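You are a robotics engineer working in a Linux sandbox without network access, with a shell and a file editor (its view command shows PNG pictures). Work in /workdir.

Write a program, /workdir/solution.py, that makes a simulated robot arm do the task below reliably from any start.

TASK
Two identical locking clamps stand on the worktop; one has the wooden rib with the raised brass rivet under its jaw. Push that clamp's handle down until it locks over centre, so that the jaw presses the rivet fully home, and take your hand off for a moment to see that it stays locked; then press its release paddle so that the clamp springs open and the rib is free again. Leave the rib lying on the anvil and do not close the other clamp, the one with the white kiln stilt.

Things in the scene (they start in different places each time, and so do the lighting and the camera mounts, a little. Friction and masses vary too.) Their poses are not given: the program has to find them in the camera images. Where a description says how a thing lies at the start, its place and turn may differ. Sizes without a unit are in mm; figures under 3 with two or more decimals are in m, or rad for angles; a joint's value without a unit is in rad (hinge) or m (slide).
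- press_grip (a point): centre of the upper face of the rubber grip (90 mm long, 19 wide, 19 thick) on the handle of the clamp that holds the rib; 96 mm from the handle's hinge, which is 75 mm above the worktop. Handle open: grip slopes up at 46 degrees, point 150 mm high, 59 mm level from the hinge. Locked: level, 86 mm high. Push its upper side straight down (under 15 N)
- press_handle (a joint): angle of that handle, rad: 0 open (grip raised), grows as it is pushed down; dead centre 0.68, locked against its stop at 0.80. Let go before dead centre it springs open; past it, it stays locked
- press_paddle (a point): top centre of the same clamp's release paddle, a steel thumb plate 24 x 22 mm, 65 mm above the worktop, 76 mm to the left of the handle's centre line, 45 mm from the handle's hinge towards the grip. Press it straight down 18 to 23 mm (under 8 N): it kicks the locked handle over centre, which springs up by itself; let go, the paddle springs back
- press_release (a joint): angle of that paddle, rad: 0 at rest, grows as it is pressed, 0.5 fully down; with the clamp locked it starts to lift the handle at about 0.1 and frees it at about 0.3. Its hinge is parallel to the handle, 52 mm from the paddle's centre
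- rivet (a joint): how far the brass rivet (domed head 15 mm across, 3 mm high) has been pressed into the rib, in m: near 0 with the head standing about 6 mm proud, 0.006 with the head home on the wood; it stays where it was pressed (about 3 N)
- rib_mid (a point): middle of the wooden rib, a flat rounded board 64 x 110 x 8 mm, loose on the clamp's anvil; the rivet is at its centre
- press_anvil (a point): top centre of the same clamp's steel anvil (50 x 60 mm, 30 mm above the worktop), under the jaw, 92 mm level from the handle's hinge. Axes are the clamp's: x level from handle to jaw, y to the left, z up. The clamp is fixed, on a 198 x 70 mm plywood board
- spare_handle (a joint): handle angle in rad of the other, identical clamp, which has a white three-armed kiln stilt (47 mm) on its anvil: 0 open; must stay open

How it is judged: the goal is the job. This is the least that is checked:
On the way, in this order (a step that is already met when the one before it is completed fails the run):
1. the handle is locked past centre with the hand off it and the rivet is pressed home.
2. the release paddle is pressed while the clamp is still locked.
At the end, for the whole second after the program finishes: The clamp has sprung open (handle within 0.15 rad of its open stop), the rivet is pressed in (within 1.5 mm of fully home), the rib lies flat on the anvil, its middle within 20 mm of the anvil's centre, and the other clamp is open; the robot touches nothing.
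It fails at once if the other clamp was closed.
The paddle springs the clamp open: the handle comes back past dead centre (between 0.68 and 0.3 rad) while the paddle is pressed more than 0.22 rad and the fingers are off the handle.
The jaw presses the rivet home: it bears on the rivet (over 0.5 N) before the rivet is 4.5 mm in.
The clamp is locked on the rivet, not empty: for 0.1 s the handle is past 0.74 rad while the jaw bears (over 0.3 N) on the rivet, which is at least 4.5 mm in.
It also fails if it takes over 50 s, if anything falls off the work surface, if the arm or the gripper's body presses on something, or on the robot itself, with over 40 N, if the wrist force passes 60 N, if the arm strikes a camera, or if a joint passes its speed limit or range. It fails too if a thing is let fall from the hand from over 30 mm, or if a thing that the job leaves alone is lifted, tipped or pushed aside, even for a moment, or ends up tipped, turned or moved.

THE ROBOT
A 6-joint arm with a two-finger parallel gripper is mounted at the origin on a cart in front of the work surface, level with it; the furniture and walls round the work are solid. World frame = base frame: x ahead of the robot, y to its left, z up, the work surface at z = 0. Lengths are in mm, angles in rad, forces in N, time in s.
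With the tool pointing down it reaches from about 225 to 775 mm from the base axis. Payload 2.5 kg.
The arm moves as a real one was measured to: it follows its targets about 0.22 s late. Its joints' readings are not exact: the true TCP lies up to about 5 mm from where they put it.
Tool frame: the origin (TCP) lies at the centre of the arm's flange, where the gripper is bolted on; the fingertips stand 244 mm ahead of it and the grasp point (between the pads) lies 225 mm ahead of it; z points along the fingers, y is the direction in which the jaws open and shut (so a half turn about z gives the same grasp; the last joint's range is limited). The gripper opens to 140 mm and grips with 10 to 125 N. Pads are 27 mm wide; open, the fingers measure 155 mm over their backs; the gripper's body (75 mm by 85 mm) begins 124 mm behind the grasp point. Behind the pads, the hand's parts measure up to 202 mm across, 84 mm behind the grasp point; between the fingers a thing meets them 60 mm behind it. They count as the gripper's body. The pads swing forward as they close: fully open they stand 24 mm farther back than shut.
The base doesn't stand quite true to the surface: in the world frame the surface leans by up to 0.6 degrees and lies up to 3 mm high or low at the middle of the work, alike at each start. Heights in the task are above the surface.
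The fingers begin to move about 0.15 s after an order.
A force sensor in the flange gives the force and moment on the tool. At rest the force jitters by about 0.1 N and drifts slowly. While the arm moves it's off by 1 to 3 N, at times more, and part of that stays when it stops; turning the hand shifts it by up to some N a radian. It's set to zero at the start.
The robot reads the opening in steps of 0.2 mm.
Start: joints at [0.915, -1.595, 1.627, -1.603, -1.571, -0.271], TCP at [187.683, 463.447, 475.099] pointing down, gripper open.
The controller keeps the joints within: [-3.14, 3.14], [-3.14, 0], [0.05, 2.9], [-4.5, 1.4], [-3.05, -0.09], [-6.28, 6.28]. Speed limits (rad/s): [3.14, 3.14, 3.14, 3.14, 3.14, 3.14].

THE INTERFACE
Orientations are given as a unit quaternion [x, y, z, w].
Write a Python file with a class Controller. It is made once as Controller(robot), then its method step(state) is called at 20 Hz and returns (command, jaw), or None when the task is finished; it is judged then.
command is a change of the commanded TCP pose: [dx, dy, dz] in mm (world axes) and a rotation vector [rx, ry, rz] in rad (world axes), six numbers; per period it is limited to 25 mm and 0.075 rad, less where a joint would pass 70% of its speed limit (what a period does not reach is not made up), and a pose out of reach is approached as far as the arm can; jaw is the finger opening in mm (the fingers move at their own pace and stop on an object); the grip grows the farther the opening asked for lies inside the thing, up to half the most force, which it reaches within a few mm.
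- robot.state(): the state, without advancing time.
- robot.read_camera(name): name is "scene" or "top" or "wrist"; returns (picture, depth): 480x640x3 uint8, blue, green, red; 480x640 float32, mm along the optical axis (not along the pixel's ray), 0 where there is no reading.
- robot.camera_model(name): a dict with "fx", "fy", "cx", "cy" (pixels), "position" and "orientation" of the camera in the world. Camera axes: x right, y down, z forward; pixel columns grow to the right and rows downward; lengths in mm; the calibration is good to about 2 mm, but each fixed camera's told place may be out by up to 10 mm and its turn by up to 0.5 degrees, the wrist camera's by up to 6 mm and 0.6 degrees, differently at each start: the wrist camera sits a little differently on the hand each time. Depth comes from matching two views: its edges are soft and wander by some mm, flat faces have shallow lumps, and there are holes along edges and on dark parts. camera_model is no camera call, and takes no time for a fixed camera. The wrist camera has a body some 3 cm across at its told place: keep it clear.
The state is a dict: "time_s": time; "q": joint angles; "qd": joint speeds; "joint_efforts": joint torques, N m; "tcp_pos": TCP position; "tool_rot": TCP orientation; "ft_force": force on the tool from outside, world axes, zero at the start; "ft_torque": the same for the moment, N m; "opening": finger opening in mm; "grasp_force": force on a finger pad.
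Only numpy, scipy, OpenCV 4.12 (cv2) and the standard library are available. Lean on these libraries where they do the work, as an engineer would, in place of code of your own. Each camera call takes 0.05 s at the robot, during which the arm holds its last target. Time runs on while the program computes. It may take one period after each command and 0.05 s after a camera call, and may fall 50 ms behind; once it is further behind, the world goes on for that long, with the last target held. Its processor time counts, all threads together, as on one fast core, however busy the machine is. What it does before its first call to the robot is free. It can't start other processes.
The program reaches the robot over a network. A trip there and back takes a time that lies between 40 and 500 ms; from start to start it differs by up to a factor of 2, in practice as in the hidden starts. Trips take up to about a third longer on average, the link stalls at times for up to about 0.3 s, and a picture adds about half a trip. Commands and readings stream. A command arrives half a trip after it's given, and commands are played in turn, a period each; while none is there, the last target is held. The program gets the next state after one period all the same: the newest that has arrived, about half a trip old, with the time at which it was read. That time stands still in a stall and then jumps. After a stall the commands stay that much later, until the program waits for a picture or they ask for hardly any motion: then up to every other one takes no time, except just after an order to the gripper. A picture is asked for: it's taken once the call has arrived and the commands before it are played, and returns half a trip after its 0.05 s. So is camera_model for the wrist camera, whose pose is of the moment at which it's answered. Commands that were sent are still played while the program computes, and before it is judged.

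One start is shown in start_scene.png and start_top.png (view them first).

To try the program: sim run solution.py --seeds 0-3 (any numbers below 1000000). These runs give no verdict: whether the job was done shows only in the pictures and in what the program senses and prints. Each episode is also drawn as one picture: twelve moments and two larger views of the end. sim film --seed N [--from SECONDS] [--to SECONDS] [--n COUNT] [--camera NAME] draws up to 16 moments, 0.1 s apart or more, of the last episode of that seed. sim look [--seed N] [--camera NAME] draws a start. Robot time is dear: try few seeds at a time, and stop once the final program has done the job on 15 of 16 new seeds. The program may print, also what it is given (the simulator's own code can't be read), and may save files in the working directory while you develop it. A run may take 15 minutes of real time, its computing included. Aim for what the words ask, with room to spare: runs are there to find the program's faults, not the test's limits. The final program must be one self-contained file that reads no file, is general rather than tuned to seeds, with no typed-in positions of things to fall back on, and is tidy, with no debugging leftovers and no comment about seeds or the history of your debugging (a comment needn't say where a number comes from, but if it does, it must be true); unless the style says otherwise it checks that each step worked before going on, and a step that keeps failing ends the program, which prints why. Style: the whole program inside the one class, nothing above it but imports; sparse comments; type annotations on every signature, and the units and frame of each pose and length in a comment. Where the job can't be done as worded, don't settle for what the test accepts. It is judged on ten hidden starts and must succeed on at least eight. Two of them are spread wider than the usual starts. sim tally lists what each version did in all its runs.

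View /workdir/start_scene.png

View /workdir/start_top.png

```bash
cd /workdir; ls -la; sim --help; sim run --help; sim look --help; sim film --help; python3 -V; nproc
```

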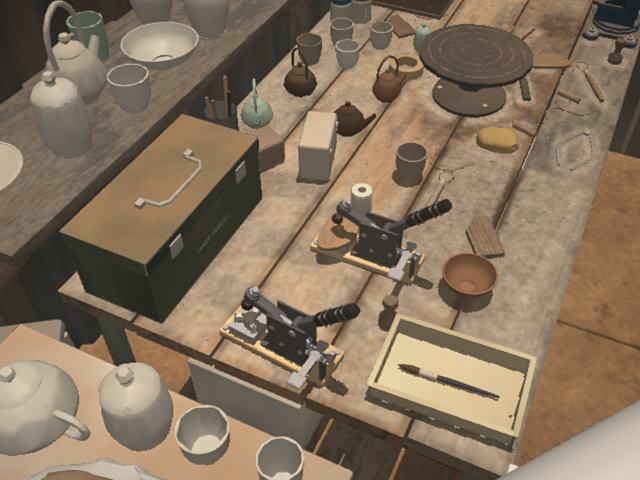

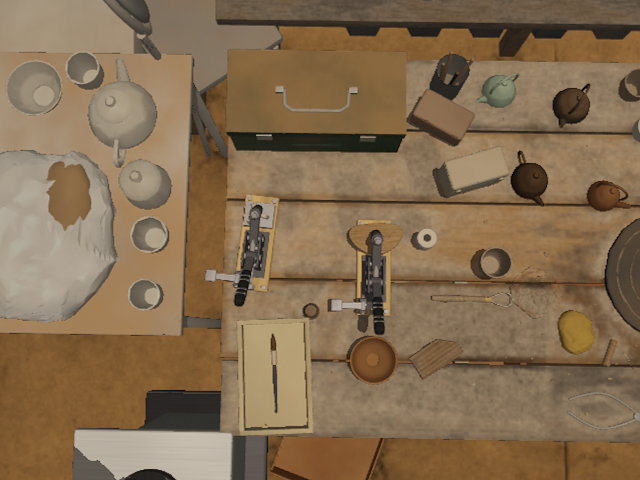

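```text
total 888
drwxr-xr-x  3 agent agent   4096 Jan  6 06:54 .
drwxr-xr-x 23 root  root    4096 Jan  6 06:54 ..
drwxr-xr-x  2 agent agent   4096 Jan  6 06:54 pics
-rw-r--r--  1 agent agent 514008 Jan  1  1970 start_scene.png
-rw-r--r--  1 agent agent 378912 Jan  1  1970 start_top.png
usage: sim [-h] {run,look,film,tally} ...

positional arguments:
  {run,look,film,tally}

options:
  -h, --help            show this help message and exit
usage: sim run [-h] [--seeds SEEDS] [--film] program

positional arguments:
  program

options:
  -h, --help     show this help message and exit
  --seeds SEEDS
  --film
usage: sim look [-h] [--seed SEED] [--camera CAMERA]

options:
  -h, --help       show this help message and exit
  --seed SEED
  --camera CAMERA
usage: sim film [-h] [--seed SEED] [--from START] [--to STOP] [--n N]
                [--camera CAMERA]

options:
  -h, --help       show this help message and exit
  --seed SEED
  --from START
  --to STOP
  --n N
  --camera CAMERA
Python 3.13.15
4
```

```bash
cd /workdir; for s in 1 2 3 4 5 6 7 8; do sim look --seed $s --camera top; done; sim look --seed 1 --camera wrist; sim look --seed 1; ls pics; sim tally
```

```text
picture: /workdir/pics/look_1.png
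picture: /workdir/pics/look_2.png
picture: /workdir/pics/look_3.png
picture: /workdir/pics/look_4.png
picture: /workdir/pics/look_5.png
picture: /workdir/pics/look_6.png
picture: /workdir/pics/look_7.png
picture: /workdir/pics/look_8.png
picture: /workdir/pics/look_9.png
picture: /workdir/pics/look_10.png
look_1.png
look_10.png
look_2.png
look_3.png
look_4.png
look_5.png
look_6.png
look_7.png
look_8.png
look_9.png
no runs yet
```

```bash
cd /workdir; python3 -c "
import cv2,numpy as np
I=[cv2.imread(f'pics/look_{i}.png') for i in range(1,11)]
print([i.shape for i in I])
cv2.imwrite('m.png',np.vstack([np.hstack(I[i:i+3]) for i in (0,3,6)]))"
```

View /workdir/m.png

```text
[(480, 640, 3), (480, 640, 3), (480, 640, 3), (480, 640, 3), (480, 640, 3), (480, 640, 3), (480, 640, 3), (480, 640, 3), (480, 640, 3), (480, 640, 3)]
```

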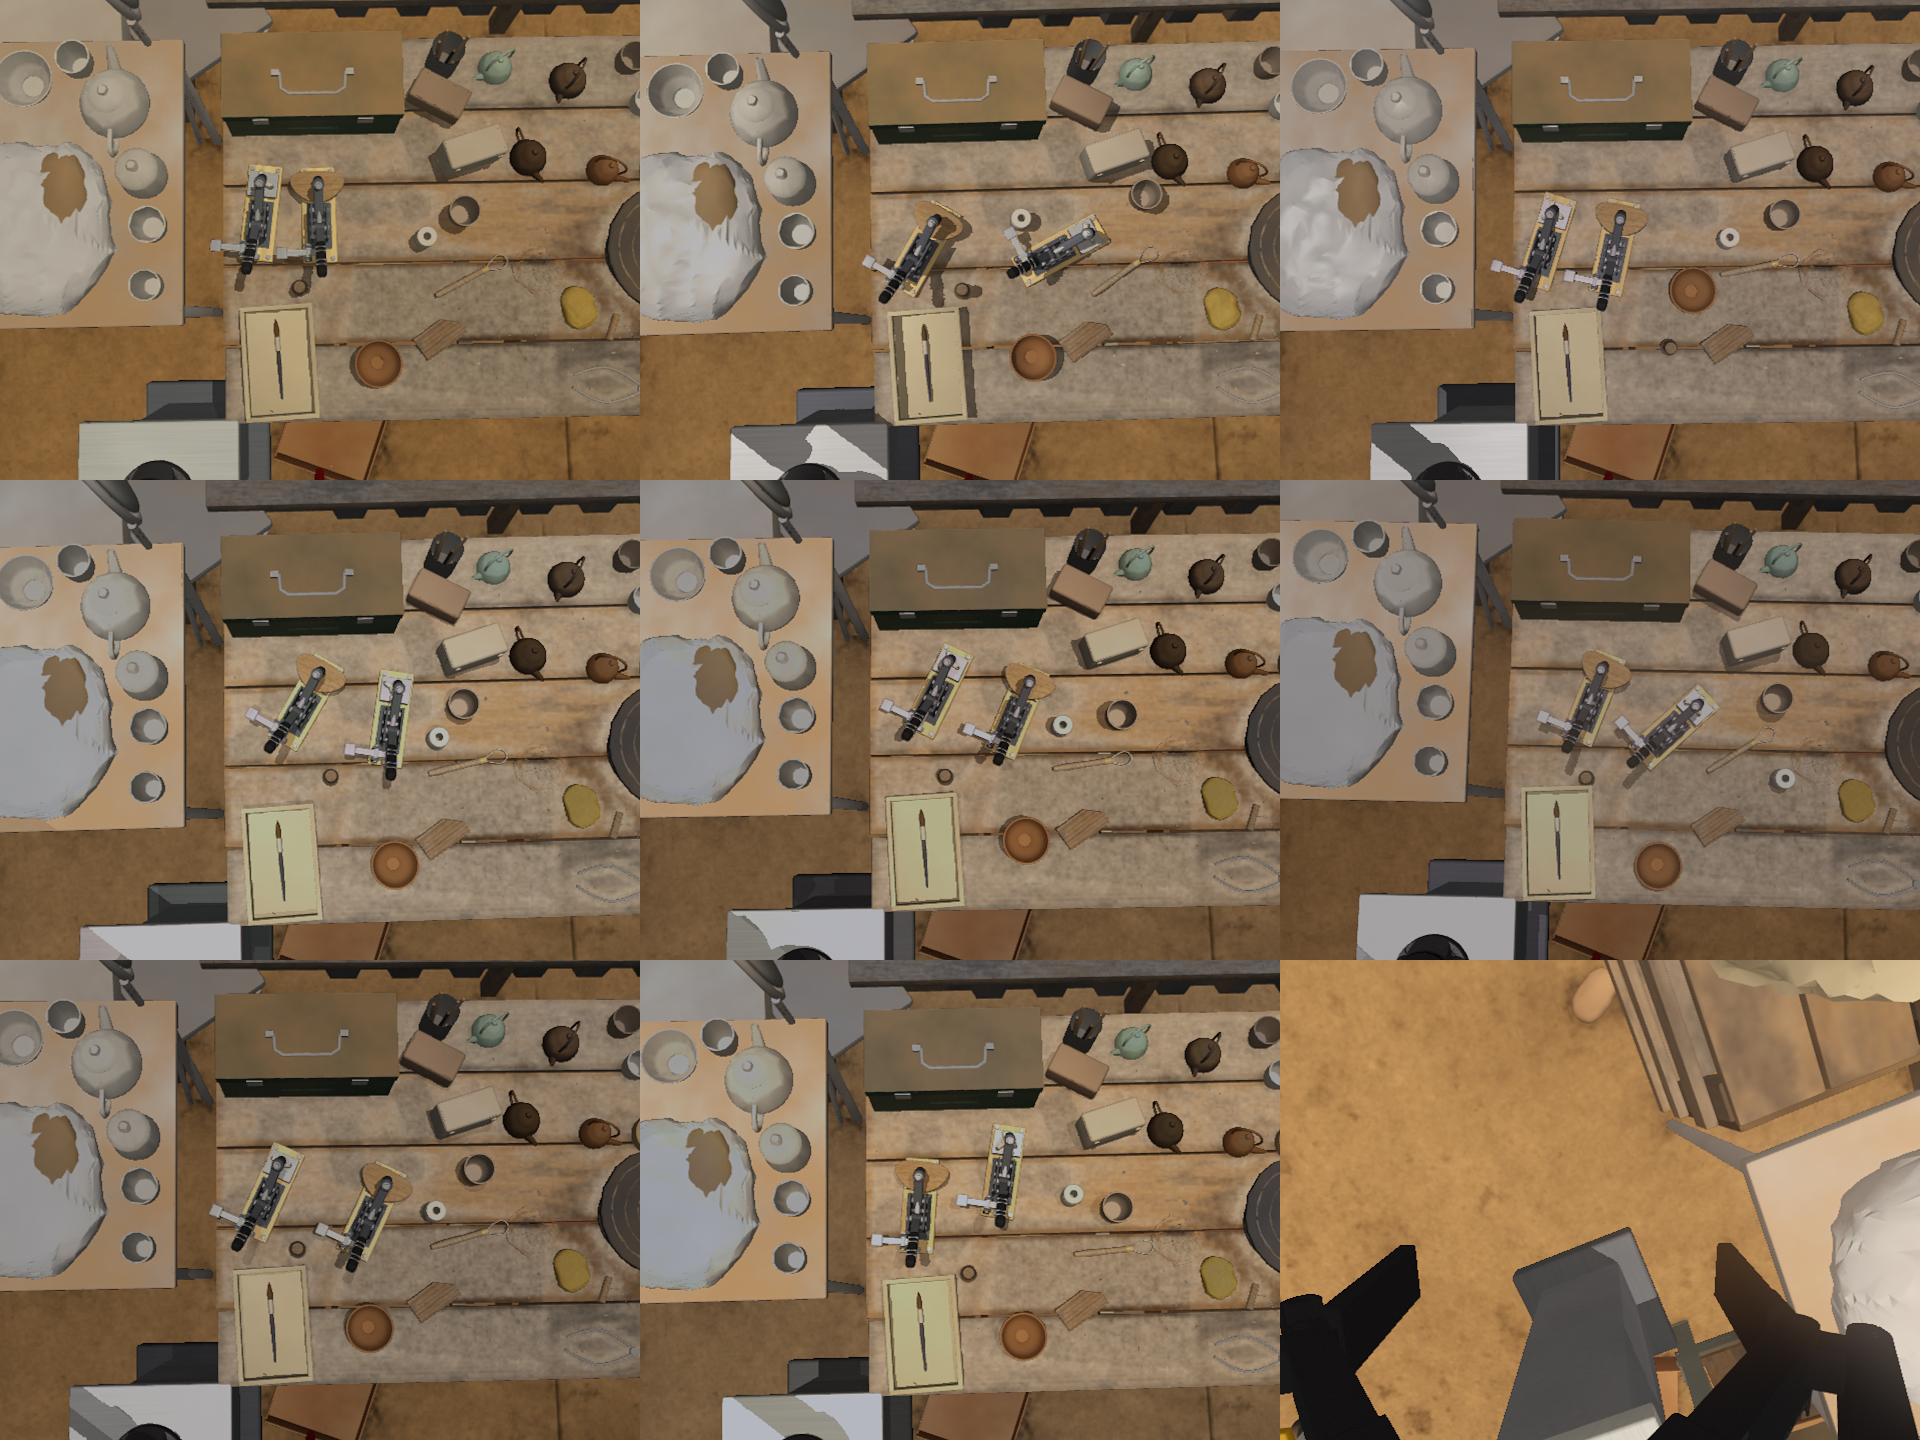

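```bash
cd /workdir; mkdir -p d; cat > probe.py <<'E'
import numpy as np, pickle, time, os, glob
class Controller:
    def __init__(s, robot):
        s.r=robot
    def step(s, st):
        out={'st':st}
        for n in ('top','scene','wrist'):
            out[n]=(*s.r.read_camera(n), s.r.camera_model(n))
            print(n,out[n][2], s.r.state()['time_s'])
        print(st)
        k=len(glob.glob('/workdir/d/p*.pkl'))
        pickle.dump(out,open(f'/workdir/d/p{k}_{os.getpid()}.pkl','wb'))
        return None
E
sim run probe.py --seeds 1-4; ls d
```

```text
seed 1: ran (2.23 s)
  peaks (forces smoothed over 0.04 s; joint_speed as a share of its limit): {'wrist_N': 0.02, 'joint_speed': 0.0}
  printed:
    top {'fx': 698.2096927022178, 'fy': 698.2096927022178, 'cx': 319.9007048224091, 'cy': 243.25728982144008, 'position': array([ 342.16946366, -301.86123884, 1425.32212982]), 'orientation': array([-0.69947797,  0.71264235, -0.04126871,  0.03418108])} 0.1833
    scene {'fx': 685.7884436807407, 'fy': 685.7884436807407, 'cx': 327.76722980565677, 'cy': 240.2959292950528, 'position': array([204.48140746, 378.09292428, 893.28797419]), 'orientation': array([-0.19992101,  0.90460944, -0.36649625,  0.08598752])} 0.4417
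    wrist {'fx': 451.23019340970995, 'fy': 451.23019340970995, 'cx': 317.12366128808407, 'cy': 240.2890786035724, 'position': array([227.07017039, 533.88768796, 456.10835349]), 'orientation': array([ 0.97440789, -0.18941322, -0.02325784,  0.11878963])} 0.8667
    {'time_s': 0.0, 'q': array([ 0.9147  , -1.5945  ,  1.6272  , -1.6035  , -1.5708  , -0.271296]), 'qd': array([-0.00013765,  0.00065615, -0.00210969,  0.00025636,  0.0020428 ,
            0.00148354]), 'joint_efforts': array([ 2.26703545e-01, -2.26204441e+01, -2.36926940e+01, -2.63670897e+00,
            2.80272070e-02,  6.50104301e-03]), 'tcp_pos': array([187.6828526 , 463.44684556, 475.09886109]), 'tool_rot': array([8.29268977e-01, 5.58849679e-01, 2.32308249e-06, 1.16168224e-06]), 'ft_force': array([0., 0., 0.]), 'ft_torque': array([0.01133175, 0.00755407, 0.00426993]), 'grasp_force': 0.0, 'opening': 140.0}
seed 2: ran (2.38 s)
  peaks (forces smoothed over 0.04 s; joint_speed as a share of its limit): {'wrist_N': 0.02, 'joint_speed': 0.0}
  printed:
    top {'fx': 698.2096927022178, 'fy': 698.2096927022178, 'cx': 319.9007048224091, 'cy': 243.25728982144008, 'position': array([ 331.69317281, -311.06225622, 1458.64710944]), 'orientation': array([-0.69500047,  0.7160981 , -0.04617586,  0.04522889])} 0.2583
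    scene {'fx': 685.7884436807407, 'fy': 685.7884436807407, 'cx': 327.76722980565677, 'cy': 240.2959292950528, 'position': array([180.5891037 , 361.5034787 , 899.01134579]), 'orientation': array([-0.19522613,  0.90619247, -0.36623879,  0.08106241])} 0.55
    wrist {'fx': 451.23019340970995, 'fy': 451.23019340970995, 'cx': 317.12366128808407, 'cy': 240.2890786035724, 'position': array([227.07921379, 533.88382165, 456.11229891]), 'orientation': array([ 0.9744079 , -0.18941317, -0.02325782,  0.1187896 ])} 1.0
    {'time_s': 0.0, 'q': array([ 0.9147  , -1.5945  ,  1.6272  , -1.6035  , -1.5708  , -0.271296]), 'qd': array([-0.00038124, -0.00056343,  0.00080053,  0.00104244,  0.00109631,
           -0.00165717]), 'joint_efforts': array([ 2.25212657e-01, -2.26266064e+01, -2.36964273e+01, -2.63788654e+00,
            2.09363424e-02, -5.04489331e-03]), 'tcp_pos': array([187.6828526 , 463.44684556, 475.09886109]), 'tool_rot': array([8.29268977e-01, 5.58849679e-01, 2.32308249e-06, 1.16168224e-06]), 'ft_force': array([0., 0., 0.]), 'ft_torque': array([-0.00017396,  0.00164626,  0.00124143]), 'grasp_force': 0.0, 'opening': 140.0}
seed 3: ran (2.02 s)
  peaks (forces smoothed over 0.04 s; joint_speed as a share of its limit): {'wrist_N': 0.02, 'joint_speed': 0.0}
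  printed:
    top {'fx': 698.2096927022178, 'fy': 698.2096927022178, 'cx': 319.9007048224091, 'cy': 243.25728982144008, 'position': array([ 346.52291105, -311.28100185, 1452.83476875]), 'orientation': array([-0.70170152,  0.71018002, -0.04242361,  0.03820411])} 0.15
    scene {'fx': 685.7884436807407, 'fy': 685.7884436807407, 'cx': 327.76722980565677, 'cy': 240.2959292950528, 'position': array([191.40883853, 374.11526493, 903.55839092]), 'orientation': array([-0.20483741,  0.90318198, -0.36916794,  0.07758205])} 0.3583
    wrist {'fx': 451.23019340970995, 'fy': 451.23019340970995, 'cx': 317.12366128808407, 'cy': 240.2890786035724, 'position': array([227.06825236, 533.88701993, 456.10723606]), 'orientation': array([ 0.97440788, -0.18941319, -0.02325783,  0.11878969])} 0.6583
    {'time_s': 0.0, 'q': array([ 0.9147  , -1.5945  ,  1.6272  , -1.6035  , -1.5708  , -0.271296]), 'qd': array([-0.00070293,  0.0012878 , -0.00022787,  0.00143127, -0.00047318,
           -0.00119845]), 'joint_efforts': array([ 2.19361507e-01, -2.26369597e+01, -2.36980022e+01, -2.63004344e+00,
            2.42352728e-02, -1.01164659e-03]), 'tcp_pos': array([187.6828526 , 463.44684556, 475.09886109]), 'tool_rot': array([8.29268977e-01, 5.58849679e-01, 2.32308249e-06, 1.16168224e-06]), 'ft_force': array([0., 0., 0.]), 'ft_torque': array([-0.00892086,  0.00139725,  0.0068006 ]), 'grasp_force': 0.0, 'opening': 140.0}
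seed 4: ran (2.12 s)
  peaks (forces smoothed over 0.04 s; joint_speed as a share of its limit): {'wrist_N': 0.02, 'joint_speed': 0.0}
  printed:
    top {'fx': 698.2096927022178, 'fy': 698.2096927022178, 'cx': 319.9007048224091, 'cy': 243.25728982144008, 'position': array([ 345.21903755, -304.2716583 , 1420.21174088]), 'orientation': array([-0.6931707 ,  0.71766555, -0.05175304,  0.04233395])} 0.175
    scene {'fx': 685.7884436807407, 'fy': 685.7884436807407, 'cx': 327.76722980565677, 'cy': 240.2959292950528, 'position': array([197.35582624, 383.818074  , 918.42814165]), 'orientation': array([-0.19665694,  0.90560687, -0.36765588,  0.07766209])} 0.3833
    wrist {'fx': 451.23019340970995, 'fy': 451.23019340970995, 'cx': 317.12366128808407, 'cy': 240.2890786035724, 'position': array([227.06985725, 533.88856615, 456.10833341]), 'orientation': array([ 0.97440789, -0.18941319, -0.02325787,  0.11878965])} 0.7583
    {'time_s': 0.0, 'q': array([ 0.9147  , -1.5945  ,  1.6272  , -1.6035  , -1.5708  , -0.271296]), 'qd': array([ 2.28602969e-05,  7.74370887e-04, -9.97249381e-04, -5.34262449e-04,
           -9.88867836e-04,  2.43799427e-04]), 'joint_efforts': array([ 2.23993470e-01, -2.26320306e+01, -2.36980335e+01, -2.63511422e+00,
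            1.46842933e-02, -3.83468881e-03]), 'tcp_pos': array([187.6828526 , 463.44684556, 475.09886109]), 'tool_rot': array([8.29268977e-01, 5.58849679e-01, 2.32308249e-06, 1.16168224e-06]), 'ft_force': array([0., 0., 0.]), 'ft_torque': array([ 0.00158249, -0.00295978,  0.01385034]), 'grasp_force': 0.0, 'opening': 140.0}
4 run
p0_999.pkl
p1_997.pkl
p2_998.pkl
p3_1001.pkl
```

```bash
cd /workdir; cat > u.py <<'E'
import numpy as np, cv2, pickle, glob
from scipy.spatial.transform import Rotation as R
def cloud(im,d,m):
    v,u=np.mgrid[:480,:640]
    P=np.stack([(u-m['cx'])/m['fx']*d,(v-m['cy'])/m['fy']*d,d],-1)
    return P@R.from_quat(m['orientation']).as_matrix().T+m['position']
def hm(z,d,lo=-10,hi=190):
    c=cv2.applyColorMap(np.clip((z-lo)/(hi-lo)*255,0,255).astype(np.uint8),cv2.COLORMAP_TURBO); c[d==0]=0; return c
E
python3 -c "
from u import *
rows=[]
for f in sorted(glob.glob('d/p*.pkl'))[:2]:
    o=pickle.load(open(f,'rb'))
    for n,sl in (('top',np.s_[130:350,190:490]),('scene',np.s_[180:400,190:490])):
        im,d,m=o[n];P=cloud(im,d,m)
        rows.append(cv2.resize(np.hstack([im[sl],hm(P[...,2],d)[sl]]),None,fx=2.5,fy=2.5,interpolation=cv2.INTER_NEAREST))
    im,d,m=o['top'];P=cloud(im,d,m)
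    print([P[v,u].round() for u,v in ((230,160),(230,400),(450,160),(450,400),(320,240))])
cv2.imwrite('m.png',np.vstack(rows))"
```

View /workdir/m.png

```text
[array([ 837.,  -58., -604.]), array([ 126.,  -55., -641.]), array([ 672., -587.,   66.]), array([ 188., -582.,    7.]), array([ 519., -321.,    7.])]
[array([ 332., -311., 1459.]), array([ 149.,  -41., -624.]), array([ 670., -582.,   90.]), array([ 190., -573.,   -2.]), array([ 528., -316.,    3.])]
```

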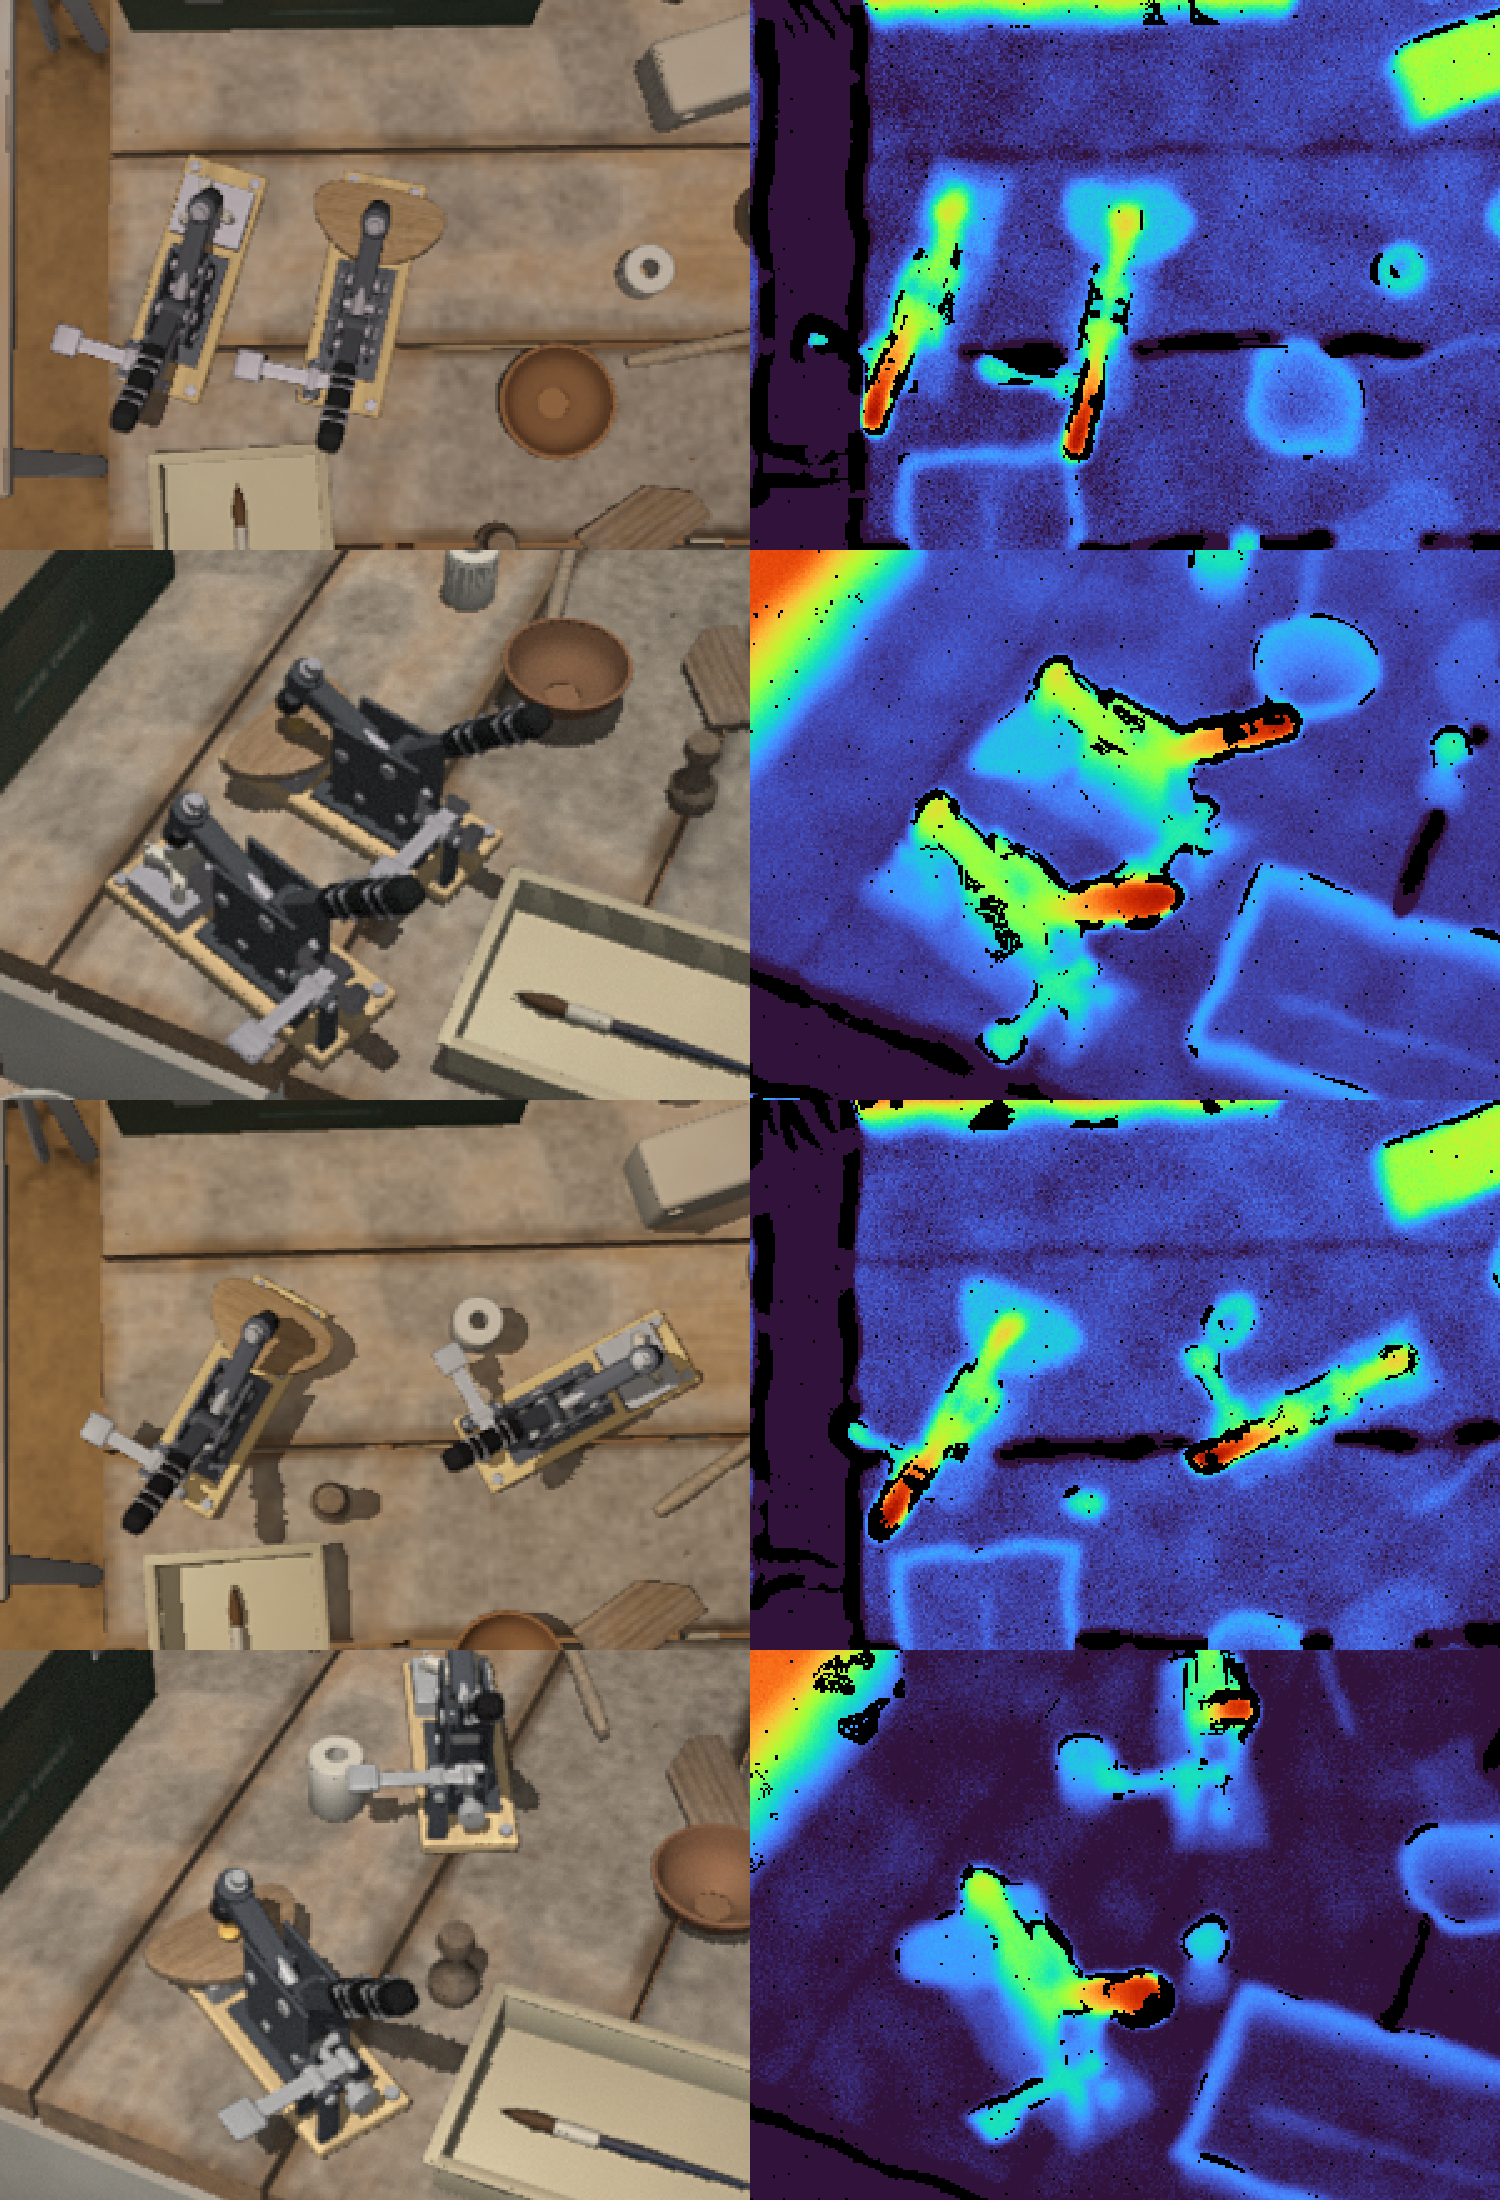

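```bash
cd /workdir; cat > a1.py <<'E'
from u import *
from scipy import ndimage as N
import time
def detect(im,d,m):
    P=cloud(im,d,m)[d>0]
    P=P[(np.hypot(P[:,0],P[:,1])<900)&(P[:,0]>100)&(P[:,2]>-30)]
    g=3.;o=np.array([0,-900.])
    H=np.full((300,600),-30.,np.float32)
    ij=((P[:,:2]-o)/g).astype(int)
    np.maximum.at(H,(ij[:,0],ij[:,1]),P[:,2])
    T=[(x,0,150+(-59-x)*1.035) for x in range(-80,-25,8)]+[(x,0,95) for x in range(0,60,12)]+[(x,0,110) for x in (65,75,85)]+[(x,y,12) for x in (-60,-20,10,40) for y in (-32,32)]
    T=np.array(T)
    c=np.argwhere((H>140)&(H<160))*g+o+g/2
    yaw=np.radians(np.arange(0,360,4))
    e=np.exp(1j*yaw); c=c[:,0]+1j*c[:,1]
    hinge=c[:,None]+59*e
    W=hinge[...,None]+e[:,None]*(T[:,0]+1j*T[:,1])
    h=H[np.clip((W.real-o[0])/g,0,299).astype(int),np.clip((W.imag-o[1])/g,0,599).astype(int)]
    cost=np.where(h<-29,15,np.minimum(abs(h-T[:,2]),30)).mean(-1)
    out=[]
    for k in range(3):
        i,j=np.unravel_index(cost.argmin(),cost.shape); out.append((hinge[i,j],yaw[j],cost[i,j])); cost[abs(c-c[i])<50]=99
    return out
if __name__=='__main__':
  np.set_printoptions(linewidth=250,suppress=True)
  for f in sorted(glob.glob('d/p*.pkl')):
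    o=pickle.load(open(f,'rb')); t=time.time(); D=detect(*o['top']); print(time.time()-t)
    P=cloud(*o['top'])[o['top'][1]>0]
    for h,y,c in D:
        L=(P[:,0]+1j*P[:,1]-h)*np.exp(-1j*y)
        print(np.round(h),np.degrees(y).round(),c.round(1),np.array([np.median(P[(abs(L-x)<5),2]) for x in range(-90,120,10)]).round(), [np.median(P[(abs(L-92-1j*s*40)<8),2]).round() for s in (-1,1)])
E
python3 a1.py 2>/dev/null
```

```text
0.3416585922241211
(486-196j) 340.0 6.7 [161. 161. 154. 148. 138. 130. 118. 106.  97.  83.  64.  66.  80.  84.  80.  84.  94. 104.  92.  69.  45.] [np.float64(3.0), np.float64(4.0)]
(467-341j) 348.0 6.9 [167. 171. 162. 150. 137. 127. 111.  98.  94.  89.  71.  65.  77.  81.  83.  90.  95. 111. 106.  83.  56.] [np.float64(40.0), np.float64(40.0)]
(732-542j) 248.0 11.5 [155. 157. 156. 157. 138.  41.   6.   3.   1.   3.   2.   2.   5.   5.  10.  29.  69.  79.  89.  92.  92.] [np.float64(88.0), np.float64(12.0)]
0.0911712646484375
(475-210j) 328.0 7.5 [ 18.  25. 157. 152. 154. 140. 130. 112. 104.  97.  90.  75.  70.  80.  81.  82.  91. 105. 109. 100.  80.] [np.float64(18.0), np.float64(29.0)]
(480-493j) 296.0 7.8 [ 32. 172. 160. 150. 137. 128. 110. 101.  93.  86.  75.  65.  69.  81.  84.  87.  95. 112. 108.  nan  63.] [np.float64(7.0), np.float64(5.0)]
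(743-527j) 256.0 10.8 [159. 159. 160. 159. 155. 137.  15.   8.   6.   3.   6.   5.   3.   3.   1.   4.  13.  21.  50.  59.  80.] [np.float64(92.0), np.float64(14.0)]
0.2618110179901123
(522-190j) 352.0 6.5 [ 83. 156. 156. 148. 138. 129. 114. 106.  97.  91.  77.  67.  79.  83.  83.  89.  95. 105. 102.  84.  45.] [np.float64(1.0), np.float64(-4.0)]
(514-316j) 0.0 7.3 [168. 169. 158. 149. 139. 129. 118. 105.  97.  89.  81.  67.  68.  79.  80.  86.  87. 101. 101.  80.  54.] [np.float64(33.0), np.float64(38.0)]
(746-522j) 268.0 11.9 [153. 153. 154. 154. 152. 120.  75.  15.   2.   1.  -0.  -1.  -1.   0.   0.  11.  25.  14.  -1.  -5.  -6.] [np.float64(62.0), np.float64(55.0)]
0.21244478225708008
(494-464j) 348.0 8.7 [  1.  91. 155. 151. 147. 137. 128. 113. 102.  92.  85.  68.  64.  79.  82.  83.  84.  90.  97.  83.  nan] [np.float64(-0.0), np.float64(2.0)]
(550-279j) 328.0 9.0 [162. 162. 149. 143. 134. 123. 106.  96.  90.  82.  74.  61.  69.  75.  77.  81.  93. 105.  97.  67.  41.] [np.float64(30.0), np.float64(36.0)]
(746-528j) 268.0 11.7 [150. 152. 151. 150. 148. 127.  nan   5.  -5.  -4.  -5.  -5.  -6.  -5.   7.  34.  52.  50.  23.  -3.  -4.] [np.float64(38.0), np.float64(55.0)]
```

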